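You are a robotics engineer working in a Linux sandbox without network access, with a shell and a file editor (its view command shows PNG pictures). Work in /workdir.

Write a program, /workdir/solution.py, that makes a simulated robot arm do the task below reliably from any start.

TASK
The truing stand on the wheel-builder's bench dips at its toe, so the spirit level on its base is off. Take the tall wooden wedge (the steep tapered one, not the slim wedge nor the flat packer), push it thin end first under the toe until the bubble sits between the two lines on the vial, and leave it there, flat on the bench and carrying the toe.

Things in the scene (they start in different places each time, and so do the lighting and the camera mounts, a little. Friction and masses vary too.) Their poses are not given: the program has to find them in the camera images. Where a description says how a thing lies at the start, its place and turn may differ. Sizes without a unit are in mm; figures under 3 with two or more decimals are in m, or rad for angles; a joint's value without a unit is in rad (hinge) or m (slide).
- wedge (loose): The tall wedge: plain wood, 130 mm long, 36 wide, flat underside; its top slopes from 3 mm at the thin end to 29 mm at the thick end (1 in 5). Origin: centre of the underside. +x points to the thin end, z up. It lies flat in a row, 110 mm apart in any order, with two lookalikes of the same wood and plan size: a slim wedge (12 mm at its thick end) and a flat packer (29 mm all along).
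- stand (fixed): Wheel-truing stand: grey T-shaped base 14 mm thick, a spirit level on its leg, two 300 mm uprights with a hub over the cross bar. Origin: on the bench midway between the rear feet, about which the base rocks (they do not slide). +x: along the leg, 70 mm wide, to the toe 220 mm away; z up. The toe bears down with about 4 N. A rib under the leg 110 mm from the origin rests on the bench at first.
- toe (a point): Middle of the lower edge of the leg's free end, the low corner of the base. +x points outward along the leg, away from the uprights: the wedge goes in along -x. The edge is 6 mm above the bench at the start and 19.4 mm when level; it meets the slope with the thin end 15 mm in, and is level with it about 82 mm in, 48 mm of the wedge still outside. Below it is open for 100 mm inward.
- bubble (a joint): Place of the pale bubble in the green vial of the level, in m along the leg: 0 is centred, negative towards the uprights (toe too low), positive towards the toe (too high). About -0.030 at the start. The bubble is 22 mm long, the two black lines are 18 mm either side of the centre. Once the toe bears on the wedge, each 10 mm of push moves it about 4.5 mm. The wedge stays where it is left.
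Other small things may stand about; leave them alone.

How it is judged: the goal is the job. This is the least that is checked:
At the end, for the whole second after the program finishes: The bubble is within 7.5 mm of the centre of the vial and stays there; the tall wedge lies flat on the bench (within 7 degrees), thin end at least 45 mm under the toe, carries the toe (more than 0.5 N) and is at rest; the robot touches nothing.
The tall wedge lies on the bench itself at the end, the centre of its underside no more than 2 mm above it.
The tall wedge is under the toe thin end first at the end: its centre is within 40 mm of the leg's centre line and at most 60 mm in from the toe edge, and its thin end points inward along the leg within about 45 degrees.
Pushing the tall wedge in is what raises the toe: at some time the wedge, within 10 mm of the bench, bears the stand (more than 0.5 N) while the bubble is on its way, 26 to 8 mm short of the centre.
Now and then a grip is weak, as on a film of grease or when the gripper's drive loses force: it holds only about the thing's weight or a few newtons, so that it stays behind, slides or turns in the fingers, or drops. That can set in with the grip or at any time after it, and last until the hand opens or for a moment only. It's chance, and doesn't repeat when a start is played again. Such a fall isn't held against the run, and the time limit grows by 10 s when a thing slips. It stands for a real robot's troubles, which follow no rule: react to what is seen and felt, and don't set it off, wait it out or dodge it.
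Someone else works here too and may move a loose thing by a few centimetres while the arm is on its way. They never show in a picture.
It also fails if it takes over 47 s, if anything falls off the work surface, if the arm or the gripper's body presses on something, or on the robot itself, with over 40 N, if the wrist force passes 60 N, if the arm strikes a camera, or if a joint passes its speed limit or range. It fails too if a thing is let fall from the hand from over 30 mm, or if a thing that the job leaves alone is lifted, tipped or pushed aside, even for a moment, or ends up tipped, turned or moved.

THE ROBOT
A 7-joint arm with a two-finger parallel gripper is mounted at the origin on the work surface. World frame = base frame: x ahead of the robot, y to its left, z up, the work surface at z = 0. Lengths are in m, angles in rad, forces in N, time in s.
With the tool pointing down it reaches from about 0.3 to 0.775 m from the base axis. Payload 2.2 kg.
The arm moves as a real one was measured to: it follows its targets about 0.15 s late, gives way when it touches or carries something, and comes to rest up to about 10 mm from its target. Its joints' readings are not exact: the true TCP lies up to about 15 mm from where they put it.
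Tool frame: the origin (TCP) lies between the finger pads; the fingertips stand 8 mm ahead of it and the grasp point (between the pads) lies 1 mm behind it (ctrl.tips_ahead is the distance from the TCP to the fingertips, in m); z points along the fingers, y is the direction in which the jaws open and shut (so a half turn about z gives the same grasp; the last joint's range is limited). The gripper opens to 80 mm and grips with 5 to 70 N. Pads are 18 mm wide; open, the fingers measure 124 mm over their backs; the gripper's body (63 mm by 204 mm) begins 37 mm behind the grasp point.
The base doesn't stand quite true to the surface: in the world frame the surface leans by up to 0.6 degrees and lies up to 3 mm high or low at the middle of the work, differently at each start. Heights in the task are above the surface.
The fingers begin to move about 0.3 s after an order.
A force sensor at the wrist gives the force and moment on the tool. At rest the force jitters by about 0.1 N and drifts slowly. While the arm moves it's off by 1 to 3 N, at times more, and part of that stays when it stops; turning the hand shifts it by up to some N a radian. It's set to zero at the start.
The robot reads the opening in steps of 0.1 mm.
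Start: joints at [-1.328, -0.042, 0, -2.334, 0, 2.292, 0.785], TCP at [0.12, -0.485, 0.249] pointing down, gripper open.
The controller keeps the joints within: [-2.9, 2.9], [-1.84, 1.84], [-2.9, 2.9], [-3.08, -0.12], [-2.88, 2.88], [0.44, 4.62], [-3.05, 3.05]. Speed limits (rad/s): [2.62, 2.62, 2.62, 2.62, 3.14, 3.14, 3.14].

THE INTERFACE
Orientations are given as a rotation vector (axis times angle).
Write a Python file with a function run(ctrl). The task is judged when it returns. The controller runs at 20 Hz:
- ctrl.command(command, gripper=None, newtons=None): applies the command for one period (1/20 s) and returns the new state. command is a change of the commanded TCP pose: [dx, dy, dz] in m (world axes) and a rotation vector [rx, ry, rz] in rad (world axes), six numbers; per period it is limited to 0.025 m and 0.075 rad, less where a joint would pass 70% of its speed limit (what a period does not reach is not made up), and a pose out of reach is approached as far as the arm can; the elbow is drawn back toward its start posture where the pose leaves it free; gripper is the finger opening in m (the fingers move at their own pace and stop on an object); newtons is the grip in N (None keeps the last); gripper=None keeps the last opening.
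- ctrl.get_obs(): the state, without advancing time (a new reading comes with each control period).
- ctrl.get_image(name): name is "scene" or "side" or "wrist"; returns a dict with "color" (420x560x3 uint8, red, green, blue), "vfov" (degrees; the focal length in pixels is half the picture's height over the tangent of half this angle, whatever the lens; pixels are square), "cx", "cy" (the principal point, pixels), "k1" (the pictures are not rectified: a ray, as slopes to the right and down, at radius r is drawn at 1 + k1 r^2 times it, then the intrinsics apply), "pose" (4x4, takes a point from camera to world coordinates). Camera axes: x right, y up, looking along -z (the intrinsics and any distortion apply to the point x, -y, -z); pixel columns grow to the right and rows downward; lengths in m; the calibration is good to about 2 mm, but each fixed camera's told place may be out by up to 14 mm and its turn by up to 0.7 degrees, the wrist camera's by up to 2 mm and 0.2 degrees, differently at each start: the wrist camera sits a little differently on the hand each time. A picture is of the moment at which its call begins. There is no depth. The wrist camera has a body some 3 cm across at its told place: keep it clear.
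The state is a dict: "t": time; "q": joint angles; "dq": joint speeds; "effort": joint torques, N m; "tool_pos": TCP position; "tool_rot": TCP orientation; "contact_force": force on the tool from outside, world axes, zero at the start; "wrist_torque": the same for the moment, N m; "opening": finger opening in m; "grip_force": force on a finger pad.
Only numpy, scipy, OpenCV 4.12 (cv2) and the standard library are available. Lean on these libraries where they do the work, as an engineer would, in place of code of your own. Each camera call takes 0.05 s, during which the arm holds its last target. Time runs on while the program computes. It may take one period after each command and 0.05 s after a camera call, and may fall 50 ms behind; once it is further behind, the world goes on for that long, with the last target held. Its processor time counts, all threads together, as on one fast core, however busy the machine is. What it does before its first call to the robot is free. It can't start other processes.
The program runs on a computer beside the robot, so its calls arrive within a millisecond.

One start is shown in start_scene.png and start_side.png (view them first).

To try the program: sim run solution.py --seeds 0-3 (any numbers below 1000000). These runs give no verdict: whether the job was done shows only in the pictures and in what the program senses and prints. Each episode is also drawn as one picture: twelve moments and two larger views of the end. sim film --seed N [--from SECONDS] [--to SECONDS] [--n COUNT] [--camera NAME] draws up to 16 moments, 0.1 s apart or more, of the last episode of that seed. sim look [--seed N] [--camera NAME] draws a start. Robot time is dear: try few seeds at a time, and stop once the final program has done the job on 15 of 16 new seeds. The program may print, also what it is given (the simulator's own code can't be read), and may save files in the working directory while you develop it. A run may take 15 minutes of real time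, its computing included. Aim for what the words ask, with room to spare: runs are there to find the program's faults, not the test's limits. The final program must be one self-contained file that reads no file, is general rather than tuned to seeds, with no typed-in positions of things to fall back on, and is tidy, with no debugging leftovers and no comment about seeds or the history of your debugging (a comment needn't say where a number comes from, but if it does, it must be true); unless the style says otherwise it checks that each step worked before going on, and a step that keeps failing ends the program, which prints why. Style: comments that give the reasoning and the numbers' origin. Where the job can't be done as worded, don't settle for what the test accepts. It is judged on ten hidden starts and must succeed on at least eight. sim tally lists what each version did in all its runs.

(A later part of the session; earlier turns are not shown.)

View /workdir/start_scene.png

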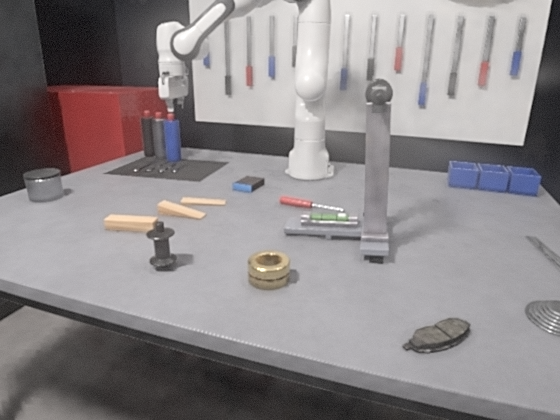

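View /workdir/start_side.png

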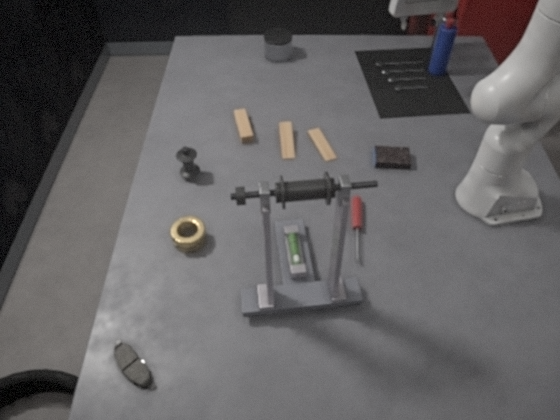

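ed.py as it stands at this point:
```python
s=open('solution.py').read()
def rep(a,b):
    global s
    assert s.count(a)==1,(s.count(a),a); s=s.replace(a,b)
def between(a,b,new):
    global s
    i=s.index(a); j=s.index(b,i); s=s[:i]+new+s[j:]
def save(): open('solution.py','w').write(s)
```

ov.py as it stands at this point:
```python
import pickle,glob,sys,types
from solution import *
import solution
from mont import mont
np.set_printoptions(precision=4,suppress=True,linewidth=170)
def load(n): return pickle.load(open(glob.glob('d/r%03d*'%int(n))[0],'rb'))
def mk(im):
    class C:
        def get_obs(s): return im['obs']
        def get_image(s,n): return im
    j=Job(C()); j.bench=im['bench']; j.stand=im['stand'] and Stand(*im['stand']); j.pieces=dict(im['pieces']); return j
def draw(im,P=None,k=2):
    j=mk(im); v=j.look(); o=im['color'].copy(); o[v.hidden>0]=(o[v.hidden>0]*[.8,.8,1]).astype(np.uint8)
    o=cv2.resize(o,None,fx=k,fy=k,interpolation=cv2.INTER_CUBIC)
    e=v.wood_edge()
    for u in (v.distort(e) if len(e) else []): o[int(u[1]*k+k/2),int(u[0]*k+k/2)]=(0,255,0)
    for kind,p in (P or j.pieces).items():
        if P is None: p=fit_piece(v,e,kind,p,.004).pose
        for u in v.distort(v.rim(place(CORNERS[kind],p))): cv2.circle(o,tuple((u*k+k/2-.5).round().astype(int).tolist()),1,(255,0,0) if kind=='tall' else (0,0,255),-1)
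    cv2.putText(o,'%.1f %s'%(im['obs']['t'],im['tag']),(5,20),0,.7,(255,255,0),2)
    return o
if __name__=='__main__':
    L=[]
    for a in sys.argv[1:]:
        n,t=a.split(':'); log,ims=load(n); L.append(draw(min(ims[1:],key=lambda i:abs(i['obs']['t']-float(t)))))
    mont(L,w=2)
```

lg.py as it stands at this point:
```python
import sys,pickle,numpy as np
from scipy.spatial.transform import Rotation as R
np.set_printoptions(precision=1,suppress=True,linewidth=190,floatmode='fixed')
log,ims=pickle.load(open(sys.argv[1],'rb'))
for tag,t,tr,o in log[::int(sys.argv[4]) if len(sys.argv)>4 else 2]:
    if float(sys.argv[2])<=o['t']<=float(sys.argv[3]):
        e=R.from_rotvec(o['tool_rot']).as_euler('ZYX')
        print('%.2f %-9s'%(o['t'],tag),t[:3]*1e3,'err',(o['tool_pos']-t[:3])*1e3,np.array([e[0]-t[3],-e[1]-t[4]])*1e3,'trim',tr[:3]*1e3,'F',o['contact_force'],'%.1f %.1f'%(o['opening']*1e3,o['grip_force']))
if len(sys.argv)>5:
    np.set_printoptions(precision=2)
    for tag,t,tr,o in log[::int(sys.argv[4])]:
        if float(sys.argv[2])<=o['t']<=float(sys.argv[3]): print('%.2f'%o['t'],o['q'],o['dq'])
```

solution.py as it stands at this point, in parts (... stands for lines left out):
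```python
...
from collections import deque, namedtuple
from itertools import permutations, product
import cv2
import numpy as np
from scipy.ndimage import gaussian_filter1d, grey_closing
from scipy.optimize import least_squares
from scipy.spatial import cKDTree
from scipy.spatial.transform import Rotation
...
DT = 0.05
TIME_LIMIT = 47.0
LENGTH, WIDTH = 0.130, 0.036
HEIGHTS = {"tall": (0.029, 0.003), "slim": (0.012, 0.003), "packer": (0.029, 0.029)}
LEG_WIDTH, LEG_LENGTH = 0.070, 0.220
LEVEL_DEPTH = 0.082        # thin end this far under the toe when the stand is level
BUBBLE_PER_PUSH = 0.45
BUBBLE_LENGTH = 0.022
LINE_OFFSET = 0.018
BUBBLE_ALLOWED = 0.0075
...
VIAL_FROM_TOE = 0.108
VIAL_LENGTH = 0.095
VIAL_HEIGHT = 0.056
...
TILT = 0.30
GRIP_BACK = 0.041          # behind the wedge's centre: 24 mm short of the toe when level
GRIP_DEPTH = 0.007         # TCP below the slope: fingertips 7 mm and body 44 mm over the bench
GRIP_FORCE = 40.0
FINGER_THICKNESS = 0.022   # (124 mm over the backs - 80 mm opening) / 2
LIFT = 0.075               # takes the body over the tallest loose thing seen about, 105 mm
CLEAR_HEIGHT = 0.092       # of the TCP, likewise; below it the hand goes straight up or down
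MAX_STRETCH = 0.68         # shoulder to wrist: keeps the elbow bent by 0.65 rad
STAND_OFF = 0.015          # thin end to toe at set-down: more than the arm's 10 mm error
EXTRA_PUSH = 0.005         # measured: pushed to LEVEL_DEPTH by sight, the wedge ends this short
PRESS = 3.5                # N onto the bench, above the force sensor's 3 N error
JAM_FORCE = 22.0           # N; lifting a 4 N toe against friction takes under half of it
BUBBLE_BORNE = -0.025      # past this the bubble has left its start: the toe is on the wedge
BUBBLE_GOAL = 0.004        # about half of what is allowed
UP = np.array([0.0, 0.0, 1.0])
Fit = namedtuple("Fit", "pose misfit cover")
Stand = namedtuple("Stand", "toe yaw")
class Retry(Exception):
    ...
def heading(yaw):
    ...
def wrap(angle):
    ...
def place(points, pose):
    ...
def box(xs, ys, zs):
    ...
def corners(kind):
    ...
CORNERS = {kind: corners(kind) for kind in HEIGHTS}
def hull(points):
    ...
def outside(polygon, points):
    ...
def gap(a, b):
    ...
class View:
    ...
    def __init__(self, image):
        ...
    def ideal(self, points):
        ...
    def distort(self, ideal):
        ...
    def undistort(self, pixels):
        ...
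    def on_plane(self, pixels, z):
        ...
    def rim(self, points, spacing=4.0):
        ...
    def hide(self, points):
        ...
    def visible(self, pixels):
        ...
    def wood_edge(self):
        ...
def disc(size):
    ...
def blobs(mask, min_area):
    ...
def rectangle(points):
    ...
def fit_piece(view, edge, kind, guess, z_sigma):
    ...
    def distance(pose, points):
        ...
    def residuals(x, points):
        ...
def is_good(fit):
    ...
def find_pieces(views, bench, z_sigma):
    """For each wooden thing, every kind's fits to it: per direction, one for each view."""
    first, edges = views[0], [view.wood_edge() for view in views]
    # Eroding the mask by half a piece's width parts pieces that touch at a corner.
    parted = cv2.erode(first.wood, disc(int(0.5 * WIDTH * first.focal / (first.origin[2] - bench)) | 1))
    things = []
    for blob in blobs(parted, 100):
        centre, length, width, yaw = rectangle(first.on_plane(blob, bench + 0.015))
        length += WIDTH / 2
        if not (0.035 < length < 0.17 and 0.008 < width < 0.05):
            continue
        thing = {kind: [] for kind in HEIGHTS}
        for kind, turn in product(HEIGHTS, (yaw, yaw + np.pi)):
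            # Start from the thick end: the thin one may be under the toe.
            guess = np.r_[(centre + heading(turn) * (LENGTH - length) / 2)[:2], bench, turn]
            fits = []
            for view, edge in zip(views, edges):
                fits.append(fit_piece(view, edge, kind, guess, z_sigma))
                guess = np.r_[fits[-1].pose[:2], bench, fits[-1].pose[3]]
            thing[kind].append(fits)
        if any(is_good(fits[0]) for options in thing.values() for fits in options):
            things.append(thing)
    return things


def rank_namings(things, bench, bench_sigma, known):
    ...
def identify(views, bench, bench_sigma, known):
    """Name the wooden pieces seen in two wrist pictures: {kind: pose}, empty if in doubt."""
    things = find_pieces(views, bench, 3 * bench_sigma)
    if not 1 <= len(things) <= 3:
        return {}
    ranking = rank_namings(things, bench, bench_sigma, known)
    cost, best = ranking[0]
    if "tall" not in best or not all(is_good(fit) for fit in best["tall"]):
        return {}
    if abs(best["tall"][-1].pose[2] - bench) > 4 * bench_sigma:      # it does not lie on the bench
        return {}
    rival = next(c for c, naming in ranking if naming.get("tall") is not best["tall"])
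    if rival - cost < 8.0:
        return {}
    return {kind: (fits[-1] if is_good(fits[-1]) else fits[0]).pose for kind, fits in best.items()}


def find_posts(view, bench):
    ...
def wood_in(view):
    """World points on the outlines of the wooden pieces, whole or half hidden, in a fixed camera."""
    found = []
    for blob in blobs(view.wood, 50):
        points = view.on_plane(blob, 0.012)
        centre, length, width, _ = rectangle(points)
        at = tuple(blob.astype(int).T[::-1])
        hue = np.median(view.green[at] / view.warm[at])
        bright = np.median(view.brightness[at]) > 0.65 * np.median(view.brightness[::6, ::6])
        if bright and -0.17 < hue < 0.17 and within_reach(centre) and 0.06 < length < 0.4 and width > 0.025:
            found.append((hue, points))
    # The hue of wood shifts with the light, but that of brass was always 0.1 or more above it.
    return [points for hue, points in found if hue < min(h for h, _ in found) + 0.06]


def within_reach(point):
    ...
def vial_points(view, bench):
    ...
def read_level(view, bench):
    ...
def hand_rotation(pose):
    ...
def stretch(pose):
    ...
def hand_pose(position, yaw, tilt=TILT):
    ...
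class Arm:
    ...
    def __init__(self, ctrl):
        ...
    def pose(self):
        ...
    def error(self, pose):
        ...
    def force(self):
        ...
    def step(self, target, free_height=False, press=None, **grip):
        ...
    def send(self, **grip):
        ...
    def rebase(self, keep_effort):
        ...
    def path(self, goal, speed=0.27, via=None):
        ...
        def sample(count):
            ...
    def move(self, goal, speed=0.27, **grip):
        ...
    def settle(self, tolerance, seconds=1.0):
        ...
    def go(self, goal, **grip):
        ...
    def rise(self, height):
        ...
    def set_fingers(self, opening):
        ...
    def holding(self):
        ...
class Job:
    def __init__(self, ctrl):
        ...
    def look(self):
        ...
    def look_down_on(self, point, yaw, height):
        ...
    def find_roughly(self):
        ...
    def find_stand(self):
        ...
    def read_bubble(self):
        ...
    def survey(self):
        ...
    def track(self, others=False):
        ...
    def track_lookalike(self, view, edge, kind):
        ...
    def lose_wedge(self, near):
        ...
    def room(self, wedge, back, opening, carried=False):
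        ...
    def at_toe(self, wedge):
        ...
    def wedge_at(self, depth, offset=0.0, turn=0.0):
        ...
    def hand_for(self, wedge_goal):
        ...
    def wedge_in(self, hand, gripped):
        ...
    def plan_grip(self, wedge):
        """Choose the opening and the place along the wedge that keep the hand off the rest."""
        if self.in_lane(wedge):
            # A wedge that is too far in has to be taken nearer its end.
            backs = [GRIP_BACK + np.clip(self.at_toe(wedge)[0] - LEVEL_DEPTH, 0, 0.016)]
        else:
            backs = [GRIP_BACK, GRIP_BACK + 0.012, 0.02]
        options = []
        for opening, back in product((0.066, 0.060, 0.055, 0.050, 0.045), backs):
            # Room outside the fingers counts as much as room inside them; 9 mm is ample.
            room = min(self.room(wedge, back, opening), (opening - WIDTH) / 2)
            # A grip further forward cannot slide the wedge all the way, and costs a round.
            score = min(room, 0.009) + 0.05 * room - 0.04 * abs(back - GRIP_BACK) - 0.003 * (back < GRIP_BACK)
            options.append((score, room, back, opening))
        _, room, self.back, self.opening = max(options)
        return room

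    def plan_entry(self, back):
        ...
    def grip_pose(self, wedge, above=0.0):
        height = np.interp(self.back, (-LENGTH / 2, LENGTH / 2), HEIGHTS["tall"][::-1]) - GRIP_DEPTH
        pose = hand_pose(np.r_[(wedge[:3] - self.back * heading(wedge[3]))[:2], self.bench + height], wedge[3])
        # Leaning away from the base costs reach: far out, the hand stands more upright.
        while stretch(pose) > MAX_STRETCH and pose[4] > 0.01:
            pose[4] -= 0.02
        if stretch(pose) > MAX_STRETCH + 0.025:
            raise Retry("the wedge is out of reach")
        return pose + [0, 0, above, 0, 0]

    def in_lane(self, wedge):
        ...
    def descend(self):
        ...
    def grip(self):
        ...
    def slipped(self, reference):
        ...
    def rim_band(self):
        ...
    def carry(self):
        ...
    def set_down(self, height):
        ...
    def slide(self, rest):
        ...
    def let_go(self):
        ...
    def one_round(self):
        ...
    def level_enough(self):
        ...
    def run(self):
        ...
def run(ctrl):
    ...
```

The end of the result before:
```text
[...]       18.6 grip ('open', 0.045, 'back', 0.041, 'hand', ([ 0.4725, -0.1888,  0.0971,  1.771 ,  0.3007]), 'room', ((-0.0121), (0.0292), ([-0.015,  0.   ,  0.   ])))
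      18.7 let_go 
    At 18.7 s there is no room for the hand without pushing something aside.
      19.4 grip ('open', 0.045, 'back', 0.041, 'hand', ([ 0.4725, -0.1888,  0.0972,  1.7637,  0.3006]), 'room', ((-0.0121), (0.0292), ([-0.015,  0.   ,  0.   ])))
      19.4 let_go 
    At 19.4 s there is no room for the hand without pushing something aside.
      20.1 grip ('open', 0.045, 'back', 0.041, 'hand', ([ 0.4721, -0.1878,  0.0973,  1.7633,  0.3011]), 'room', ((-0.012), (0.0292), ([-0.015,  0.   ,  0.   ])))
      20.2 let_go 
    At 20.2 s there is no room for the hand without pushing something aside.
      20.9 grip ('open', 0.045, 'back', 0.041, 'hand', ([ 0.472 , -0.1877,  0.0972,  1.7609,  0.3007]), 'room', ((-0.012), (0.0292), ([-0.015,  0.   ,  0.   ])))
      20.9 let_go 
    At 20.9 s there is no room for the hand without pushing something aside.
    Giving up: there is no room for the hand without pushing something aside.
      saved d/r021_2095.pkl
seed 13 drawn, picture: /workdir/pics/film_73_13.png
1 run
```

```bash
cd /workdir; python3 - <<'E'
from ed import *
rep('''        thing = {kind: [] for kind in HEIGHTS}
''','''        # One end may be under the toe or behind a finger: measure the length from the other.
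        beyond = centre + np.outer((1, -1), heading(yaw)) * (length / 2 + 0.006)
        front, back = first.visible(first.distort(first.ideal(beyond))).astype(int)
        centre += (back - front) * heading(yaw) * (LENGTH - length) / 2
        thing = {kind: [] for kind in HEIGHTS}
''')
rep('''            # Start from the thick end: the thin one may be under the toe.
            guess = np.r_[(centre + heading(turn) * (LENGTH - length) / 2)[:2], bench, turn]
''','''            guess = np.r_[centre[:2], bench, turn]
''')
rep('''for kind, fits in best.items()}
''','''for kind, fits in best.items()
            if kind not in known or any(is_good(fit) for fit in fits)}
''')
rep("GRIP_BACK + 0.012, 0.02]","GRIP_BACK + 0.012, 0.02, 0.0]")
rep('''HEIGHTS["tall"][::-1]) - GRIP_DEPTH
''','''HEIGHTS["tall"][::-1]) - GRIP_DEPTH
        height = max(height, 0.013)             # the fingertips' corners are 10 mm below the TCP
''')
save()
E
cat > t16.py <<'E'
from ov import *
for n in (21,18,15,14,8,10,19):
    log,ims=load(n); S=[i for i in ims if i['tag']=='survey']
    for a,b in zip(S,S[1:]):
        if b['obs']['t']-a['obs']['t']<1.6:
            j=mk(b); V=[mk(a).look(),j.look()]; sg=.003 if j.pieces else .012
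            r=rank_namings(find_pieces(V,j.bench,3*sg),j.bench,sg,j.pieces); riv=next(c for c,nm in r if nm.get('tall') is not r[0][1].get('tall'))
            print(n,round(b['obs']['t'],1),round(r[0][0]),round(riv),identify(V,j.bench,sg,j.pieces))
E
python3 t16.py | sed 's/array//g'; python3 ov.py 21:15.3 21:17.9
```

View /workdir/m.png

```text
21 6.3 120 182 {'slim': ([ 0.528 , -0.2765,  0.0034,  1.6256]), 'tall': ([ 0.4134, -0.2504,  0.0077,  1.7274]), 'packer': ([ 0.653 , -0.2137,  0.0052,  4.8754])}
21 16.4 57 126 {'slim': ([ 0.5313, -0.2756,  0.0035,  1.6288]), 'packer': ([ 0.6555, -0.2122,  0.0064,  1.7338]), 'tall': ([ 0.4644, -0.1486,  0.0066,  1.7711])}
18 7.5 130 198 {'tall': ([ 0.5376, -0.2582,  0.0131,  1.7503]), 'packer': ([ 0.6296, -0.2472,  0.0092,  1.3567]), 'slim': ([ 0.4127, -0.1954,  0.006 ,  1.6036])}
18 16.2 107 221 {'tall': ([ 0.5407, -0.2636,  0.011 ,  1.7438]), 'slim': ([ 0.4117, -0.1963,  0.0058,  1.6007]), 'packer': ([ 0.629 , -0.2482,  0.0075,  1.3539])}
18 46.3 26 46 {'tall': ([0.4226, 0.155 , 0.005 , 1.3995])}
15 6.8 141 151 {'packer': ([ 0.6199, -0.2218,  0.004 ,  4.5388]), 'tall': ([ 0.5397, -0.207 ,  0.0053,  1.1519]), 'slim': ([ 0.4351, -0.2138,  0.0193,  4.5297])}
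15 8.2 22 95 {'packer': ([ 0.619 , -0.224 ,  0.0037,  4.5285]), 'slim': ([ 0.5395, -0.2101,  0.0034,  1.1574]), 'tall': ([ 0.4097, -0.221 ,  0.0049,  1.3788])}
15 29.7 21 51 {'tall': ([0.6284, 0.1585, 0.0045, 1.7259])}
15 36.1 17 48 {'tall': ([0.6286, 0.1589, 0.0051, 1.7239])}
15 42.5 17 49 {'tall': ([0.6285, 0.159 , 0.005 , 1.7284])}
14 6.7 73 224 {'packer': ([ 0.3913, -0.2462,  0.004 ,  4.7569]), 'tall': ([ 0.5205, -0.2439,  0.0066,  1.6759]), 'slim': ([ 0.6831, -0.2475,  0.0054,  1.2598])}
14 25.2 108 234 {'packer': ([ 0.3914, -0.2464,  0.0078,  4.7635]), 'tall': ([ 0.5303, -0.2476,  0.0072,  1.6626]), 'slim': ([ 0.6834, -0.2476,  0.0046,  1.2606])}
8 6.5 135 229 {'slim': ([ 0.4439, -0.2329,  0.0008,  1.5779]), 'packer': ([ 0.5136, -0.2024,  0.0041,  4.6553]), 'tall': ([ 0.651 , -0.2032,  0.0027,  1.3958])}
8 21.7 33 50 {'tall': ([0.5564, 0.0281, 0.0065, 1.4209])}
10 7.2 51 189 {'tall': ([ 0.6428, -0.2513,  0.003 ,  1.6086]), 'slim': ([ 0.4993, -0.2237,  0.0003,  1.7266])}
19 7.0 146 152 {}
19 8.4 24 106 {'packer': ([ 0.619 , -0.2241,  0.004 ,  1.3844]), 'slim': ([ 0.5396, -0.2101,  0.0037,  1.1566]), 'tall': ([ 0.4094, -0.221 ,  0.0044,  1.3785])}
```

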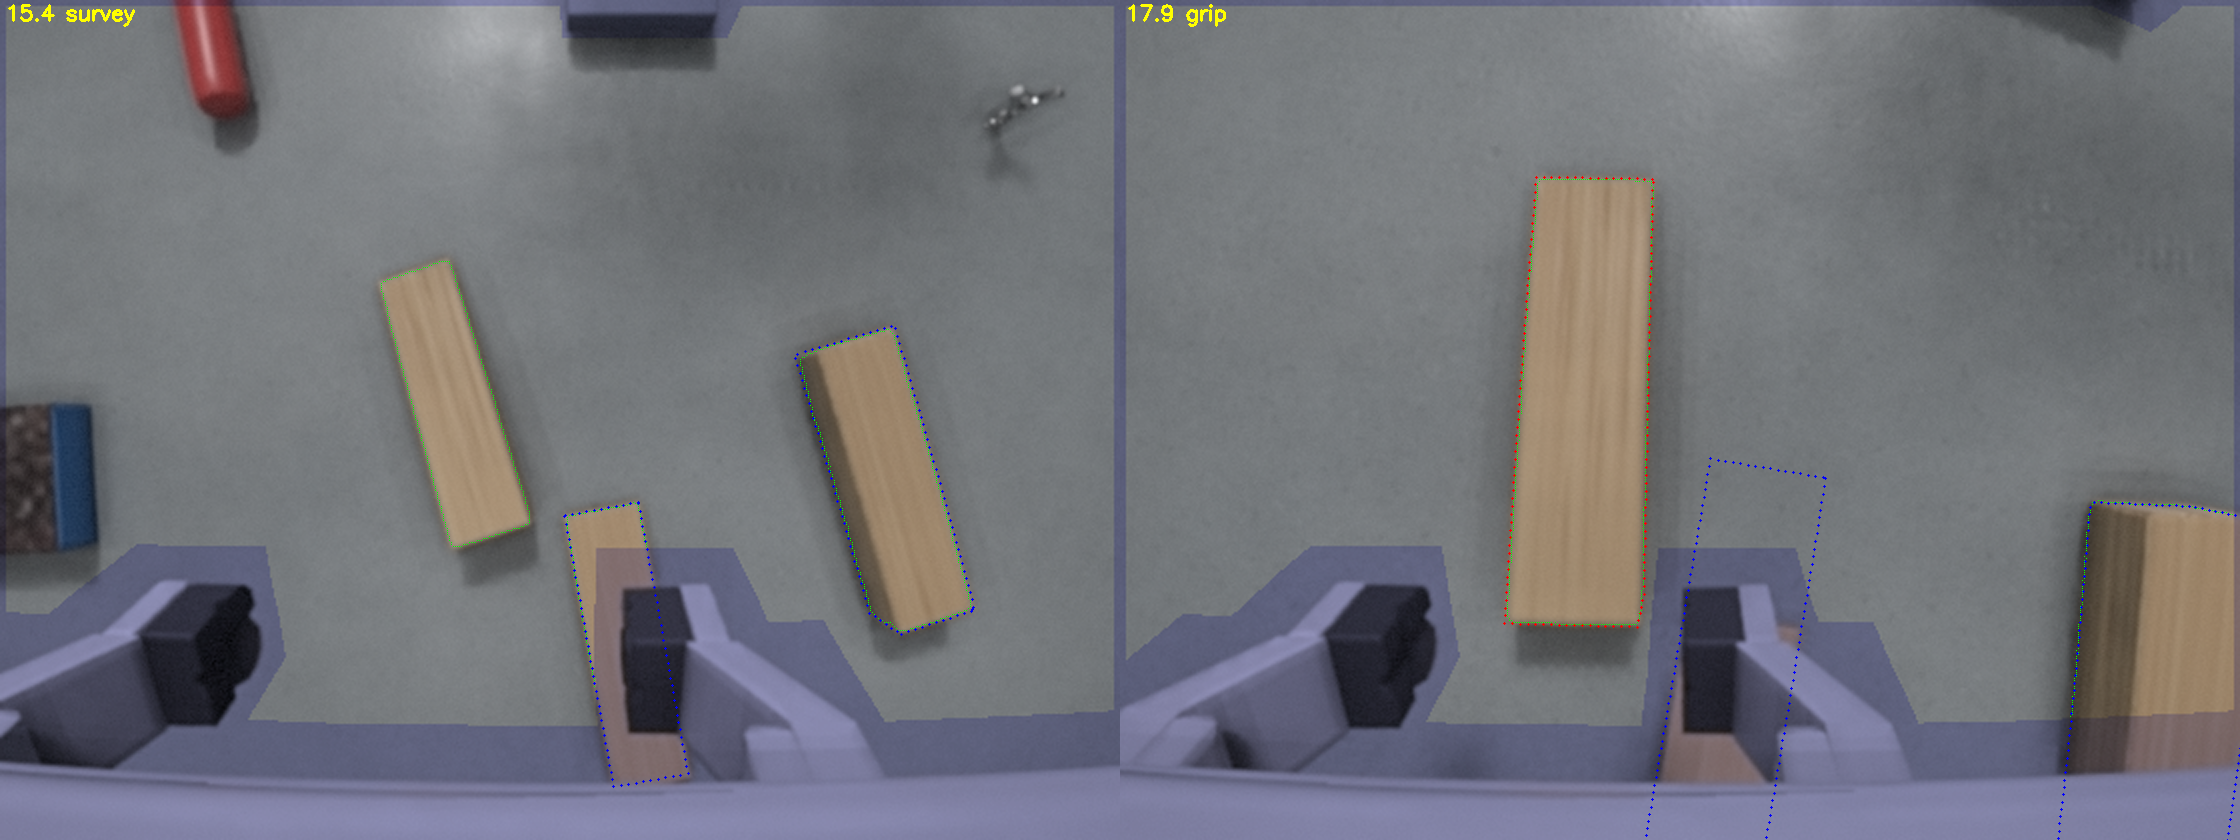

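```bash
cd /workdir; python3 - <<'E'
from ed import *
between('    rival = next(','    return {kind: (fits[-1]','''    # A piece moved between the pictures spoils the comparison: its fits are apart, or one is bad.
    whole = [fits for fits in best.values() if all(is_good(fit) for fit in fits)]
    if any(np.linalg.norm(first.pose[:2] - second.pose[:2]) > 0.009 for first, second in whole):
        return {}
    rival = next(c for c, naming in ranking if naming.get("tall") is not best["tall"])
    if rival - cost < (8.0 if len(whole) == len(best) else 40.0):
        return {}
''')
save()
E
python3 t16.py | sed 's/array//g' | cut -c1-110; cat solution.py; awk 'length>120' solution.py
```

```text
21 6.3 120 182 {'slim': ([ 0.528 , -0.2765,  0.0034,  1.6256]), 'tall': ([ 0.4134, -0.2504,  0.0077,  1.7274])
21 16.4 57 126 {'slim': ([ 0.5313, -0.2756,  0.0035,  1.6288]), 'packer': ([ 0.6555, -0.2122,  0.0064,  1.7338
18 7.5 130 198 {'tall': ([ 0.5376, -0.2582,  0.0131,  1.7503]), 'packer': ([ 0.6296, -0.2472,  0.0092,  1.3567
18 16.2 107 221 {'tall': ([ 0.5407, -0.2636,  0.011 ,  1.7438]), 'slim': ([ 0.4117, -0.1963,  0.0058,  1.6007]
18 46.3 26 46 {'tall': ([0.4226, 0.155 , 0.005 , 1.3995])}
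15 6.8 141 151 {}
15 8.2 22 95 {'packer': ([ 0.619 , -0.224 ,  0.0037,  4.5285]), 'slim': ([ 0.5395, -0.2101,  0.0034,  1.1574])
15 29.7 21 51 {'tall': ([0.6284, 0.1585, 0.0045, 1.7259])}
15 36.1 17 48 {'tall': ([0.6286, 0.1589, 0.0051, 1.7239])}
15 42.5 17 49 {'tall': ([0.6285, 0.159 , 0.005 , 1.7284])}
14 6.7 73 224 {'packer': ([ 0.3913, -0.2462,  0.004 ,  4.7569]), 'tall': ([ 0.5205, -0.2439,  0.0066,  1.6759]
14 25.2 108 234 {'packer': ([ 0.3914, -0.2464,  0.0078,  4.7635]), 'tall': ([ 0.5303, -0.2476,  0.0072,  1.662
8 6.5 135 229 {'slim': ([ 0.4439, -0.2329,  0.0008,  1.5779]), 'packer': ([ 0.5136, -0.2024,  0.0041,  4.6553]
8 21.7 33 50 {'tall': ([0.5564, 0.0281, 0.0065, 1.4209])}
10 7.2 51 189 {'tall': ([ 0.6428, -0.2513,  0.003 ,  1.6086]), 'slim': ([ 0.4993, -0.2237,  0.0003,  1.7266])}
19 7.0 146 152 {}
19 8.4 24 106 {'packer': ([ 0.619 , -0.2241,  0.004 ,  1.3844]), 'slim': ([ 0.5396, -0.2101,  0.0037,  1.1566]
"""Level the truing stand by pushing the tall wedge under its toe.

The fixed cameras only say where to look. All that needs millimetres is measured
with the wrist camera, whose pose shares the error of the joint readings, so that
the error drops out. The job is one loop: find the wedge, grip it, carry it to the
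toe unless it lies there already, slide it in, let go, read the bubble. A slip or
a moved wedge just starts another round.

Lengths are in m. A piece's pose is (x, y, z, yaw) of the centre of its underside,
yaw towards its thin end. A hand pose is (x, y, z, yaw, tilt) of the TCP, yaw towards
the camera's side of the hand.
"""
from collections import deque, namedtuple
from itertools import permutations, product

import cv2
import numpy as np
from scipy.ndimage import gaussian_filter1d, grey_closing
from scipy.optimize import least_squares
from scipy.spatial import cKDTree
from scipy.spatial.transform import Rotation

cv2.setNumThreads(1)

# From the task's description.
DT = 0.05
TIME_LIMIT = 47.0
LENGTH, WIDTH = 0.130, 0.036
HEIGHTS = {"tall": (0.029, 0.003), "slim": (0.012, 0.003), "packer": (0.029, 0.029)}
LEG_WIDTH, LEG_LENGTH = 0.070, 0.220
LEVEL_DEPTH = 0.082        # thin end this far under the toe when the stand is level
BUBBLE_PER_PUSH = 0.45
BUBBLE_LENGTH = 0.022
LINE_OFFSET = 0.018
BUBBLE_ALLOWED = 0.0075

# Measured in wrist pictures of the level.
VIAL_FROM_TOE = 0.108
VIAL_LENGTH = 0.095
VIAL_HEIGHT = 0.056

# The hand leans back from the thin end, which brings that end into the wrist camera's
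# view and keeps the hand off the stand.
TILT = 0.30
GRIP_BACK = 0.041          # behind the wedge's centre: 24 mm short of the toe when level
GRIP_DEPTH = 0.007         # TCP below the slope: fingertips 7 mm and body 44 mm over the bench
GRIP_FORCE = 40.0
FINGER_THICKNESS = 0.022   # (124 mm over the backs - 80 mm opening) / 2
LIFT = 0.075               # takes the body over the tallest loose thing seen about, 105 mm
CLEAR_HEIGHT = 0.092       # of the TCP, likewise; below it the hand goes straight up or down
MAX_STRETCH = 0.68         # shoulder to wrist: keeps the elbow bent by 0.65 rad
STAND_OFF = 0.015          # thin end to toe at set-down: more than the arm's 10 mm error
EXTRA_PUSH = 0.005         # measured: pushed to LEVEL_DEPTH by sight, the wedge ends this short
PRESS = 3.5                # N onto the bench, above the force sensor's 3 N error
JAM_FORCE = 22.0           # N; lifting a 4 N toe against friction takes under half of it
BUBBLE_BORNE = -0.025      # past this the bubble has left its start: the toe is on the wedge
BUBBLE_GOAL = 0.004        # about half of what is allowed
UP = np.array([0.0, 0.0, 1.0])

Fit = namedtuple("Fit", "pose misfit cover")
Stand = namedtuple("Stand", "toe yaw")


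class Retry(Exception):
    """A step did not work; another round may."""


def heading(yaw):
    return np.array([np.cos(yaw), np.sin(yaw), 0.0])


def wrap(angle):
    return (angle + np.pi) % (2 * np.pi) - np.pi


def place(points, pose):
    """Points of a body lying at pose, in world coordinates."""
    c, s = np.cos(pose[3]), np.sin(pose[3])
    return points @ np.array([[c, s, 0], [-s, c, 0], [0, 0, 1]]) + pose[:3]


def box(xs, ys, zs):
    return np.array(list(product(xs, ys, zs)), float)


def corners(kind):
    thick, thin = HEIGHTS[kind]
    if kind == "packer":       # its edges are rounded, much like a 1.5 mm chamfer
        half = np.array([LENGTH, WIDTH, thick]) / 2
        signs = box(*[(-1, 1)] * 3)
        return np.vstack([signs * (half - 0.0015 * (1 - axis)) for axis in np.eye(3)]) + half[2] * UP
    ys = (-WIDTH / 2, WIDTH / 2)
    return np.vstack([box([-LENGTH / 2], ys, (0, thick)), box([LENGTH / 2], ys, (0, thin))])


CORNERS = {kind: corners(kind) for kind in HEIGHTS}


def hull(points):
    return points[cv2.convexHull(points.astype(np.float32), returnPoints=False)[:, 0]]


def outside(polygon, points):
    """How far each point lies outside a convex polygon (negative inside)."""
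    edges = np.roll(polygon, -1, axis=0) - polygon
    normals = np.c_[edges[:, 1], -edges[:, 0]] / np.linalg.norm(edges, axis=1)[:, None]
    return (points @ normals.T - (polygon * normals).sum(1)).max(1)


def gap(a, b):
    """Clearance between two convex bodies seen from above (negative if they overlap)."""
    a, b = hull(a[:, :2]), hull(b[:, :2])
    along = np.linspace(0, 1, 14)[:, None, None]
    rims = [(p + along * (np.roll(p, -1, axis=0) - p)).reshape(-1, 2) for p in (a, b)]
    return min(outside(a, rims[1]).min(), outside(b, rims[0]).min())


# ---------------------------------------------------------------- seeing

class View:
    """One picture with its camera model and the colour measures for wood and vial."""

    def __init__(self, image):
        self.rgb = image["color"].astype(np.float32)
        self.shape = self.rgb.shape[:2]
        self.focal = self.shape[0] / 2 / np.tan(np.radians(image["vfov"]) / 2)
        self.K = np.array([[self.focal, 0, image["cx"]], [0, self.focal, image["cy"]], [0, 0, 1]])
        self.distortion = np.array([image["k1"], 0, 0, 0])
        self.origin = image["pose"][:3, 3]
        self.axes = image["pose"][:3, :3] * [1, -1, -1]     # OpenCV's camera axes
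        # Colour differences over brightness hardly change in shadow. The grey bench
        # fills most of a picture, so the median is the light's tint.
        r, g, b = cv2.split(self.rgb)
        self.brightness = r + g + b
        warm, green = (r - b) / (self.brightness + 30), (g - (r + b) / 2) / (self.brightness + 30)
        self.warm = warm - np.median(warm[::6, ::6])
        self.green = green - np.median(green[::6, ::6])
        # Wood is 0.08 to 0.15 warm, the shadow beside it up to 0.05. It is hardly green: the
        # vial is far greener, red paint far less.
        wood = (self.warm > 0.055) & (np.abs(self.green) < 0.3 * self.warm) & (self.brightness > 60)
        # Colour is blurred by some 2 pixels and bleeds into shadows: the true edge is
        # where it has fallen to about half of its strength close by.
        strength = self.warm * (self.brightness + 30)
        self.wood = (wood & (strength > 0.55 * cv2.dilate(strength, disc(7)))).astype(np.uint8)
        self.hidden = np.ones(self.shape, np.uint8)
        self.hidden[3:-3, 3:-3] = 0

    def ideal(self, points):
        """World points to undistorted pixels, counted from the principal point."""
        local = (points - self.origin) @ self.axes
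        return self.focal * local[:, :2] / np.maximum(local[:, 2:], 0.005)

    def distort(self, ideal):
        r2 = np.minimum((ideal ** 2).sum(1, keepdims=True) / self.focal ** 2, 3.0)
        return ideal * (1 + self.distortion[0] * r2) + self.K[:2, 2]

    def undistort(self, pixels):
        pixels = np.asarray(pixels, float).reshape(-1, 1, 2)
        return self.focal * cv2.undistortPoints(pixels, self.K, self.distortion)[:, 0]

    def on_plane(self, pixels, z):
        ideal = self.undistort(pixels)
        rays = np.c_[ideal, np.full(len(ideal), self.focal)] @ self.axes.T
        return self.origin + rays * (z - self.origin[2]) / rays[:, 2:]

    def rim(self, points, spacing=4.0):
        """Ideal pixels spread along the silhouette of a convex body."""
        polygon = hull(self.ideal(points))
        return np.vstack([np.linspace(a, b, int(np.linalg.norm(b - a) / spacing) + 1, endpoint=False)
                          for a, b in zip(polygon, np.roll(polygon, -1, axis=0))])

    def hide(self, points):
        """Mark what a convex body covers: a wood edge there is not the wood's own."""
        cv2.fillPoly(self.hidden, [self.distort(self.rim(points, 25.0)).round().astype(np.int32)], 1)

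    def visible(self, pixels):
        u, v = np.round(pixels).astype(int).T
        return self.hidden[v.clip(0, self.shape[0] - 1), u.clip(0, self.shape[1] - 1)] == 0

    def wood_edge(self):
        """Ideal pixels on the free outline of all the wood in the picture."""
        pixels = np.vstack([np.zeros((1, 2))] + blobs(self.wood, 300))
        pixels = pixels[self.visible(pixels)]
        return self.undistort(pixels) if len(pixels) else pixels


def disc(size):
    return cv2.getStructuringElement(cv2.MORPH_ELLIPSE, (size, size))


def blobs(mask, min_area):
    found, _ = cv2.findContours(mask, cv2.RETR_EXTERNAL, cv2.CHAIN_APPROX_NONE)
    return [c[:, 0].astype(float) for c in found if cv2.contourArea(c) >= min_area]


def rectangle(points):
    """Centre, length, width and yaw of the smallest rectangle around world points."""
    centre, (a, b), degrees = cv2.minAreaRect(points[:, :2].astype(np.float32))
    return np.r_[centre, points[0, 2]], max(a, b), min(a, b), np.radians(degrees + 90 * (b > a))


def fit_piece(view, edge, kind, guess, z_sigma):
    """Fit a piece's silhouette to the wood's outline. Its known size gives its height.

    misfit is the rms distance in pixels, cover the share of the silhouette's visible
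    rim that has wood outline on it.
    """
    def distance(pose, points):
        return outside(hull(view.ideal(place(CORNERS[kind], pose))), points)

    def residuals(x, points):
        # x is the pose and the pixel or so by which blur and threshold swell the outline.
        # The weak pull towards the guess only settles what the picture leaves open.
        return np.r_[distance(x[:4], points) - x[4], (x - guess) / [0.001, 0.001, z_sigma / 3, 0.3, 0.4]]

    x = guess = np.r_[guess, 0.0]
    pixels_per_m = view.focal / np.linalg.norm(view.origin - guess[:3])
    near = max(3.0, 0.0015 * pixels_per_m)
    for gate in (0.014 * pixels_per_m, 0.006 * pixels_per_m, near + 1):
        points = edge[np.abs(distance(x[:4], edge)) < gate]
        if len(points) < 60:
            return Fit(x[:4], np.inf, 0.0)
        points = points[::len(points) // 150 + 1]
        x = least_squares(residuals, x, args=(points,), loss="soft_l1", max_nfev=15,
                          x_scale=[0.001, 0.001, 0.001, 0.01, 1], ftol=1e-3).x
    pose = x[:4]
    rim = view.rim(place(CORNERS[kind], pose))
    rim = rim[view.visible(view.distort(rim))]
    cover = np.mean(cKDTree(edge).query(rim)[0] < near) if len(rim) > 15 else 0.0
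    return Fit(pose, np.sqrt(np.mean(distance(pose, points) ** 2)), cover)


def is_good(fit):
    # The two ends make up a fifth of the rim, so the long sides alone do not pass.
    return fit.misfit < 2.4 and fit.cover > 0.83


def find_pieces(views, bench, z_sigma):
    """For each wooden thing, every kind's fits to it: per direction, one for each view."""
    first, edges = views[0], [view.wood_edge() for view in views]
    # Eroding the mask by half a piece's width parts pieces that touch at a corner.
    parted = cv2.erode(first.wood, disc(int(0.5 * WIDTH * first.focal / (first.origin[2] - bench)) | 1))
    things = []
    for blob in blobs(parted, 100):
        centre, length, width, yaw = rectangle(first.on_plane(blob, bench + 0.015))
        length += WIDTH / 2
        if not (0.035 < length < 0.17 and 0.008 < width < 0.05):
            continue
        # One end may be under the toe or behind a finger: measure the length from the other.
        beyond = centre + np.outer((1, -1), heading(yaw)) * (length / 2 + 0.006)
        front, back = first.visible(first.distort(first.ideal(beyond))).astype(int)
        centre += (back - front) * heading(yaw) * (LENGTH - length) / 2
        thing = {kind: [] for kind in HEIGHTS}
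        for kind, turn in product(HEIGHTS, (yaw, yaw + np.pi)):
            guess = np.r_[centre[:2], bench, turn]
            fits = []
            for view, edge in zip(views, edges):
                fits.append(fit_piece(view, edge, kind, guess, z_sigma))
                guess = np.r_[fits[-1].pose[:2], bench, fits[-1].pose[3]]
            thing[kind].append(fits)
        if any(is_good(fits[0]) for options in thing.values() for fits in options):
            things.append(thing)
    return things


def rank_namings(things, bench, bench_sigma, known):
    """Every way to name the things, likeliest first, as (cost, {kind: its fits}).

    Taken for the wrong kind, a piece fits worse, seems to lie some 10 mm above or below
    the others, and, its top having another slope, seems to turn between two viewpoints.
    Pieces named before (known) are likely to be near where they were.
    """
    ranking = []
    for kinds in permutations(HEIGHTS, len(things)):
        for choice in product(*(thing[kind] for thing, kind in zip(things, kinds))):
            poses = np.array([[fit.pose for fit in fits] for fits in choice])
            z, yaw = poses[..., 2], poses[..., 3]
            cost = (sum((min(fit.misfit, 3) / 0.3) ** 2 + 30 * (1 - fit.cover) for fits in choice for fit in fits)
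                    + np.sum((z - z.mean(0)) ** 2) / 0.003 ** 2 + (z.mean() - bench) ** 2 / bench_sigma ** 2
                    + np.sum(np.ptp(yaw, axis=1) ** 2) / 0.012 ** 2
                    + sum(min(np.linalg.norm(pose[:2] - known[kind][:2]) / 0.03, 4.0) ** 2
                          for kind, pose in zip(kinds, poses[:, -1]) if kind in known))
            ranking.append((cost, dict(zip(kinds, choice))))
    return sorted(ranking, key=lambda naming: naming[0])


def identify(views, bench, bench_sigma, known):
    """Name the wooden pieces seen in two wrist pictures: {kind: pose}, empty if in doubt."""
    things = find_pieces(views, bench, 3 * bench_sigma)
    if not 1 <= len(things) <= 3:
        return {}
    ranking = rank_namings(things, bench, bench_sigma, known)
    cost, best = ranking[0]
    if "tall" not in best or not all(is_good(fit) for fit in best["tall"]):
< truncated lines 312-666 >
...return fit.pose

    def track_lookalike(self, view, edge, kind):
        """Follow a lookalike that is well in view, even if it was moved by a few centimetres."""
        before = self.pieces[kind]
        if view.visible(view.distort(view.rim(place(CORNERS[kind], before)))).mean() < 0.6:
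            return
        for dx, dy in product((0, -0.025, 0.025), repeat=2):
            fit = fit_piece(view, edge, kind, before + [dx, dy, 0, 0], z_sigma=0.004)
            if is_good(fit):
                self.pieces[kind] = fit.pose
                return

    def lose_wedge(self, near):
        self.search_at = np.array(near[:3])
        self.pieces.pop("tall", None)

    # ---- geometry of the task

    def room(self, wedge, back, opening, carried=False):
        """Clearance of the hand around a wedge, and of the wedge if carried, from what must stay."""
        half = opening / 2 + FINGER_THICKNESS
        low = [box((-back - 0.018, -back + 0.012), (-half, half), [0])] + [CORNERS["tall"]] * carried
        body = box((-back - 0.06, -back + 0.028), (-0.102, 0.102), [0])     # leaning or not, up to 105 mm
        lookalikes = [place(CORNERS[kind], pose) for kind, pose in self.pieces.items() if kind != "tall"]
        pairs = list(product(low, lookalikes)) + list(product([body], self.posts))
        return min((gap(place(part, wedge), other) for part, other in pairs), default=1.0)

    def at_toe(self, wedge):
        """The thin end's depth under the toe and offset from the leg's line, and the wedge's turn."""
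        toe, yaw = self.stand
        tip = wedge[:3] + LENGTH / 2 * heading(wedge[3]) - toe
        return tip @ heading(yaw), tip @ heading(yaw + np.pi / 2), wrap(wedge[3] - yaw)

    def wedge_at(self, depth, offset=0.0, turn=0.0):
        """The inverse of at_toe."""
        toe, yaw = self.stand
        tip = toe + depth * heading(yaw) + offset * heading(yaw + np.pi / 2)
        return np.r_[(tip - LENGTH / 2 * heading(yaw + turn))[:2], self.bench, yaw + turn]

    def hand_for(self, wedge_goal):
        """The hand pose that brings the gripped wedge to a pose."""
        wedge, hand = self.pieces["tall"], self.arm.pose()
        turn = wrap(wedge_goal[3] - wedge[3])
        position = place(hand[:3] - wedge[:3], np.r_[wedge_goal[:3], turn])
        return hand_pose(position, hand[3] + turn, hand[4])

    def wedge_in(self, hand, gripped):
        """Where a hand pose puts the wedge; gripped is (hand, wedge) at the time of the grip."""
        turn = hand[3] - gripped[0][3]
        return np.r_[place(gripped[1][:3] - gripped[0][:3], np.r_[hand[:3], turn]), gripped[1][3] + turn]

    def plan_grip(self, wedge):
        """Choose the opening and the place along the wedge that keep the hand off the rest."""
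        if self.in_lane(wedge):
            # A wedge that is too far in has to be taken nearer its end.
            backs = [GRIP_BACK + np.clip(self.at_toe(wedge)[0] - LEVEL_DEPTH, 0, 0.016)]
        else:
            backs = [GRIP_BACK, GRIP_BACK + 0.012, 0.02, 0.0]
        options = []
        for opening, back in product((0.066, 0.060, 0.055, 0.050, 0.045), backs):
            # Room outside the fingers counts as much as room inside them; 9 mm is ample.
            room = min(self.room(wedge, back, opening), (opening - WIDTH) / 2)
            # A grip further forward cannot slide the wedge all the way, and costs a round.
            score = min(room, 0.009) + 0.05 * room - 0.04 * abs(back - GRIP_BACK) - 0.003 * (back < GRIP_BACK)
            options.append((score, room, back, opening))
        _, room, self.back, self.opening = max(options)
        return room

    def plan_entry(self, back):
        """Where to set the wedge down: straight before the toe or, if something is near, at a slant."""
        options = []
        for turn, offset in product((0, 0.15, -0.15, 0.3, -0.3, 0.45, -0.45), (0, 0.012, -0.012)):
            # At a slant a corner of the thin end leads.
            pose = self.wedge_at(-STAND_OFF - WIDTH / 2 * abs(np.sin(turn)), offset, turn)
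            room = self.room(pose, back, WIDTH, carried=True)
            if room > 0.012 and not options:
                return room, pose
            options.append((min(room, 0.012) - 0.008 * abs(turn) - 0.1 * abs(offset), room, pose))
        return max(options, key=lambda option: option[0])[1:]

    def grip_pose(self, wedge, above=0.0):
        height = np.interp(self.back, (-LENGTH / 2, LENGTH / 2), HEIGHTS["tall"][::-1]) - GRIP_DEPTH
        height = max(height, 0.013)             # the fingertips' corners are 10 mm below the TCP
        pose = hand_pose(np.r_[(wedge[:3] - self.back * heading(wedge[3]))[:2], self.bench + height], wedge[3])
        # Leaning away from the base costs reach: far out, the hand stands more upright.
        while stretch(pose) > MAX_STRETCH and pose[4] > 0.01:
            pose[4] -= 0.02
        if stretch(pose) > MAX_STRETCH + 0.025:
            raise Retry("the wedge is out of reach")
        return pose + [0, 0, above, 0, 0]

    def in_lane(self, wedge):
        """Whether the wedge can be slid home from where it lies."""
        depth, offset, turn = self.at_toe(wedge)
        if depth > 0:
            return abs(offset) < 0.045 and abs(turn) < 0.6 and depth < LENGTH
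        return depth > -0.05 and abs(offset) < 0.015 and abs(turn) < 0.2

    # ---- handling

    def descend(self):
        """Come down around the wedge, watching it; returns the force while still free.

        One slow, unbroken motion: each joint has a dead band of 0.01 to 0.025 rad, and
        crossing it after a stop swings the hand sideways by up to 8 mm.
        """
        arm = self.arm
        rest, waited, bench = arm.force(), 0, self.bench
        for i in range(150):
            goal = self.grip_pose(self.pieces["tall"])
            goal[2] += bench - self.bench       # lower down the thick end is out of view, and the scale unsure
            height = arm.pose()[2] - goal[2]
            if height < 0.005:          # the lag covers the rest
                return rest
            if i % 7 == 6 and height > 0.012:
                self.track(others=height > 0.03)
                if height > 0.04:
                    bench = self.bench
                    self.plan_grip(self.pieces["tall"])
            error = arm.error(goal)
            lined_up = (abs(error[:3] @ heading(goal[3] + np.pi / 2)) < 0.0025 and abs(error[5]) < 0.05
                        and np.hypot(*error[:2]) < 0.006 and abs(arm.obs["opening"] - self.opening) < 0.002)
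            # At 22 mm the fingertips reach the top of the wood: pause above that until lined up.
            wait = 0.026 < height < 0.038 and not lined_up and waited < 30
            waited += wait
            if height < 0.026 and np.hypot(*error[:2]) > 0.009:
                raise Retry("the hand is not lined up with the wedge")
            limit = np.array([0.002, 0.002, 0, 0.012, 0.012])
            target = arm.target + np.clip(goal - arm.target, -limit, limit)
            target[2] -= 0.0002 if wait else 0.0021 if height > 0.042 else 0.0013
            arm.step(target, free_height=True, gripper=self.opening)
            if height > 0.03:
                rest = rest + 0.3 * (arm.force() - rest)
            elif arm.force()[2] - rest[2] > 5.0:
                break
        arm.rebase(keep_effort=False)
        self.lose_wedge(self.pieces["tall"])
        raise Retry("the fingers met something on the way down")

    def grip(self):
        """Take hold of the wedge; returns the force while the hand was still free."""
        arm = self.arm
        arm.rise(self.bench + CLEAR_HEIGHT)
        self.plan_grip(self.pieces["tall"])
        arm.go(self.grip_pose(self.pieces["tall"], above=LIFT), gripper=self.opening)
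        wedge = self.track(others=True)
        # The outlines of the hand are some 6 mm generous: the fingers taper, the body is rounded.
        if self.plan_grip(wedge) < -0.006 or not self.in_lane(wedge) and self.plan_entry(self.back)[0] < -0.006:
            raise Retry("there is no room for the hand without pushing something aside")
        rest = self.descend()
        wedge = self.track()
        if np.hypot(*arm.error(self.grip_pose(wedge))[:2]) > 0.010:
            raise Retry("the wedge is not between the fingers")
        arm.set_fingers(0.0)
        arm.rebase(keep_effort=True)
        arm.lowering_trim = np.clip(arm.trim, -0.007, 0.007)
        if not arm.holding():
            self.lose_wedge(wedge)
            raise Retry("the fingers did not close on the wedge")
        self.track()
        return rest

    def slipped(self, reference):
        """Whether the wedge, which should stand still in the wrist picture, has left its outline."""
        if not self.arm.holding():
            return True
        return self.look().wood[reference].mean() < 0.85

    def rim_band(self):
        """Pixels just inside the outline of the gripped wedge."""
        view = self.look()
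        body = np.zeros(view.shape, np.uint8)
        rim = view.distort(view.rim(place(CORNERS["tall"], self.pieces["tall"])))
        cv2.fillPoly(body, [rim.round().astype(np.int32)], 1)
        inner, core = (cv2.erode(body & view.wood, np.ones((n, n), np.uint8)) for n in (5, 17))
        return (inner > core) & (view.hidden == 0)

    def carry(self):
        """Lift the wedge and set it down just short of the toe; returns the force before it lands."""
        arm = self.arm
        gripped = (arm.pose(), self.pieces["tall"])
        start, lift = arm.target, np.array([0, 0, LIFT, 0, 0])
        # Nose down by 1.5 mm, so that it is the thin end that lies on the bench.
        goal = self.hand_for(self.plan_entry(self.back)[1]) - [0, 0, 0, 0, 0.015]
        # Leave the row lengthwise, so that a dropped wedge does not land on a lookalike.
        via = (start + goal) / 2
        ahead = heading(gripped[1][3])
        via[:3] = start[:3] + ahead * max(0.5 * (goal - start)[:3] @ ahead, 0)

        reference = self.rim_band()
        arm.rise(start[2] + LIFT)
        slipped = self.slipped(reference)
        if not slipped:
            for target in arm.path(goal + lift, 0.18, via + lift):
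                arm.step(target)
                if not arm.holding():
                    break
            slipped = self.slipped(reference)
        rest = self.set_down(start[2])
        slipped = slipped or not arm.holding()
        self.pieces["tall"] = self.wedge_in(arm.pose(), gripped)
        if not arm.holding():
            self.lose_wedge(self.pieces["tall"])
        if slipped:
            raise Retry("the wedge slipped in the fingers")
        return rest

    def set_down(self, height):
        """Lower the wedge, if still held, until the bench is felt near a height of the hand."""
        arm = self.arm
        arm.settle(0.006, 0.3)
        rest, felt = arm.force(), 0
        while arm.holding() and felt < 2:
            if arm.target[2] < height - 0.03:
                self.lose_wedge(arm.target)
                raise Retry("the bench was not felt under the wedge")
            above = arm.pose()[2] - height
            # Slow for the last 15 mm. Higher up only a hard push counts as contact, which
            # also lays flat a wedge whose thin end has sunk.
            arm.step(arm.target - [0, 0, np.interp(above, (0.015, 0.04), (0.0008, 0.0038)), 0, 0], free_height=True)
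            felt = felt + 1 if arm.force()[2] - rest[2] > (PRESS if above < 0.012 else 15.0) else 0
        return rest

    def slide(self, rest):
        """Slide the gripped wedge along the bench to where the stand is level."""
        arm = self.arm
        wedge = self.track()
        gripped = (arm.pose(), wedge)
        depth = LEVEL_DEPTH + EXTRA_PUSH
        if self.bubble is not None and self.bubble > BUBBLE_BORNE:
            depth = self.at_toe(wedge)[0] - self.bubble / BUBBLE_PER_PUSH
        self.bubble = None
        # Stop with the TCP at least 15 mm from the toe: the pads reach 9 mm ahead of it.
        reach = (wedge[:3] - arm.pose()[:3]) @ heading(wedge[3]) + LENGTH / 2
        goal = self.hand_for(self.wedge_at(min(depth, reach - 0.015)))
        goal[[2, 4]] = arm.target[[2, 4]]
        inward = heading(self.stand.yaw)
        # Start off the way the wedge points, which takes a slanted one clear before it swings.
        via = arm.target + np.r_[heading(wedge[3]) * 0.4 * ((goal - arm.target)[:3] @ inward), 0, 0]
        path = arm.path(goal, 0.04, via)
        jammed = False
        for i in range(len(path) + 20):
            arm.step(path[min(i, len(path) - 1)], press=(PRESS, rest))
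            jammed = np.linalg.norm(arm.force() - rest) > JAM_FORCE
            arrived = i >= len(path) and abs(arm.error(goal)[:3] @ inward) < 0.002
            if jammed or arrived or not arm.holding():
                break
        if jammed:
            arm.rebase(keep_effort=False)
            arm.move(arm.target - np.r_[0.015 * inward, 0, 0], 0.04)
        self.pieces["tall"] = self.wedge_in(arm.pose(), gripped)
        if jammed:
            raise Retry("the wedge jammed against the toe")

    def let_go(self):
        """Open the fingers, if they hold the wedge (it is on the bench by now), and lift them clear."""
        arm = self.arm
        if arm.holding():
            arm.rebase(keep_effort=False)       # or the hand would spring on when the load goes
            if "tall" in self.pieces:
                self.plan_grip(self.pieces["tall"])
            arm.set_fingers(self.opening)
        arm.rise(self.bench + CLEAR_HEIGHT)
        arm.send(gripper=self.opening)

    def one_round(self):
        if self.stand is None:
            self.find_stand()
        if "tall" not in self.pieces:
            self.survey()
        rest = self.grip()
        if not self.in_lane(self.pieces["tall"]):
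            self.bubble = None
            rest = self.carry()
        self.slide(rest)
        self.let_go()
        self.bubble = self.read_bubble()
        if self.bubble < BUBBLE_BORNE:          # the fingers slid along and the wedge stayed behind
            self.lose_wedge(self.wedge_at(0.0))

    def level_enough(self):
        # Another round takes some 10 s: late on, it is not worth the risk for a bubble that is in.
        late = self.arm.obs["t"] > TIME_LIMIT - 15.0
        return self.bubble is not None and abs(self.bubble) < (BUBBLE_ALLOWED - 0.001 if late else BUBBLE_GOAL)

    def run(self):
        for _ in range(6):
            try:
                self.one_round()
                state = f"the bubble is {1000 * self.bubble:+.1f} mm from the centre"
            except Retry as trouble:
                state = str(trouble)
                self.let_go()
            print(f"At {self.arm.obs['t']:.1f} s {state}.")
            if self.level_enough():
                print("Done: the stand is level.")
                return
        print(f"Giving up: {state}.")


def run(ctrl):
    Job(ctrl).run()
```

```bash
cd /workdir; python3 - <<'E'
from ed import *
rep("tallest loose thing seen about, 105 mm","tallest thing seen near the work, 105 mm")
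rep("but that of brass was always 0.1 or more above it","but that of brass stays some 0.1 above it")
rep("so that\nthe error drops out. The job","so that\nmost of it drops out. The job")
rep("self.rgb = image[\"color\"].astype(np.float32)\n        self.shape = self.rgb.shape[:2]","self.shape = image[\"color\"].shape[:2]")
rep("cv2.split(self.rgb)","cv2.split(image[\"color\"].astype(np.float32))")
save()
from ov import *
log,ims=load(19); L=[]
for i in ims:
    if i['name']=='wrist' and i['tag'] in('find_stand','read_bubble'):
        v=View(i); X,Y=np.meshgrid(np.arange(.56,.84,.0007),np.arange(.3,.06,-.0007))
        px=v.distort(v.ideal(np.c_[X.ravel(),Y.ravel(),np.full(X.size,.044)])).reshape(*X.shape,2).astype(np.float32)
        o=cv2.remap(i['color'],px,None,cv2.INTER_LINEAR); o[::29,::3]=255;o[::3,::29]=255; L.append(o)
mont(L)
E
python3 lg.py d/r019* 20.4 31 8 | awk '{print $1,$2,$(NF-5),$(NF-4),$(NF-3),$(NF-2)}' | tr '\n' ';'; echo
tail -n 8 fc.py > inj.txt; cat solution.py dbg_tail.py > fc2.py; sed -n '/^_c=Rec/,$p' fc.py >> fc2.py; sim run fc2.py --seeds 13 | sed 's/np.float64//g; s/array//g'
```

View /workdir/m.png

```text
20.73 slide F [-1.4 -1.4 4.0];21.13 slide F [-0.5 -1.4 3.1];21.53 slide F [-1.2 -2.8 8.0];21.93 slide [ 0.2 -5.5 5.5];22.33 slide F [-1.3 -4.3 3.2];22.73 slide F [-0.9 -4.9 2.8];23.13 let_go F [-1.3 -1.8 2.6];23.53 let_go F [-0.5 -0.1 0.2];23.93 let_go F [-0.8 -0.2 -0.2];24.33 let_go F [-0.6 0.2 -0.4];24.73 let_go F [-0.4 1.1 -0.0];25.13 let_go F [-1.0 0.6 0.6];25.53 read_bubble F [-1.1 1.3 -1.9];25.93 read_bubble F [-0.1 -1.2 -0.5];26.38 grip F [-1.2 2.7 -0.3];26.78 grip F [-1.2 -3.8 -1.6];27.18 grip [ 0.1 -0.0 -0.5];27.68 grip F [-1.0 0.8 -0.6];28.13 grip F [-1.2 -0.7 -0.0];28.53 grip F [-0.8 -0.7 -0.8];28.93 grip F [-1.7 -0.8 -0.3];29.33 grip F [-1.6 -0.5 -0.5];29.73 grip F [-1.5 0.1 0.6];30.13 grip F [-1.0 -0.0 -0.2];30.53 slide F [-0.6 -1.2 0.0];30.93 slide [ 1.2 -4.7 2.4];
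seed 13: ran (43.62 s, 0.52 s of it while the program computed)
  peaks (forces smoothed over 0.04 s; joint_speed as a share of its limit): {'wrist_N': 7.9, 'joint_speed': 0.5}; upsets: ['wedge was moved 32 mm at 1.5 s']
  printed:
      3.6 find_stand [0.5785 0.0159 0.0637 1.44  ]
          naming 3 120.5 182.5
      6.3 survey ({'slim': ([ 0.528 , -0.2765,  0.0034,  1.6256]), 'tall': ([ 0.4134, -0.2504,  0.0077,  1.7274]), 'packer': ([ 0.653 , -0.2137,  0.0052,  4.8754])}, [([ 0.8297, -0.1583]), ([ 0.2799, -0.1837])])
      11.3 grip ('open', 0.066, 'back', 0.041, 'hand', ([ 0.4216, -0.2882,  0.0217,  1.7414,  0.2997]), 'room', ((0.0318), (0.0282), ([-0.015,  0.   ,  0.   ])))
          band 1.0
          not holding
      14.3 set_down 
      14.3 carry 
      14.4 let_go 
    At 14.4 s the wedge slipped in the fingers.
          naming 3 50.1 123.0
      16.4 survey ({'slim': ([ 0.5313, -0.2756,  0.0035,  1.6279]), 'packer': ([ 0.6557, -0.2122,  0.0061,  1.7329]), 'tall': ([ 0.4643, -0.1485,  0.0062,  1.7716])}, [([ 0.8297, -0.1583]), ([ 0.2799, -0.1837])])
      21.4 grip ('open', 0.066, 'back', 0.041, 'hand', ([ 0.4733, -0.1865,  0.0224,  1.7554,  0.3029]), 'room', ((0.0131), (0.0307), ([-0.015,  0.   ,  0.   ])))
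          band 0.474
      24.8 set_down 
      24.8 carry [-0.1135  0.1123  0.3331]
      26.9 let_go 
    At 26.9 s the wedge slipped in the fingers.
      31.1 grip ('open', 0.06, 'back', 0.041, 'hand', ([ 0.4751, -0.1876,  0.0222,  1.754 ,  0.3001]), 'room', ((0.0121), (0.0307), ([-0.015,  0.   ,  0.   ])))
          band 1.0
          band 1.0
      36.1 set_down 
      36.1 carry [-0.0146 -0.0005  0.0001]
      39.3 slide [0.0884 0.0016 0.0003]
      41.4 let_go 
      42.3 read_bubble 
    At 42.3 s the bubble is +0.5 mm from the centre.
    Done: the stand is level.
      saved d/r022_4226.pkl
seed 13 drawn, picture: /workdir/pics/film_74_13.png
1 run
```

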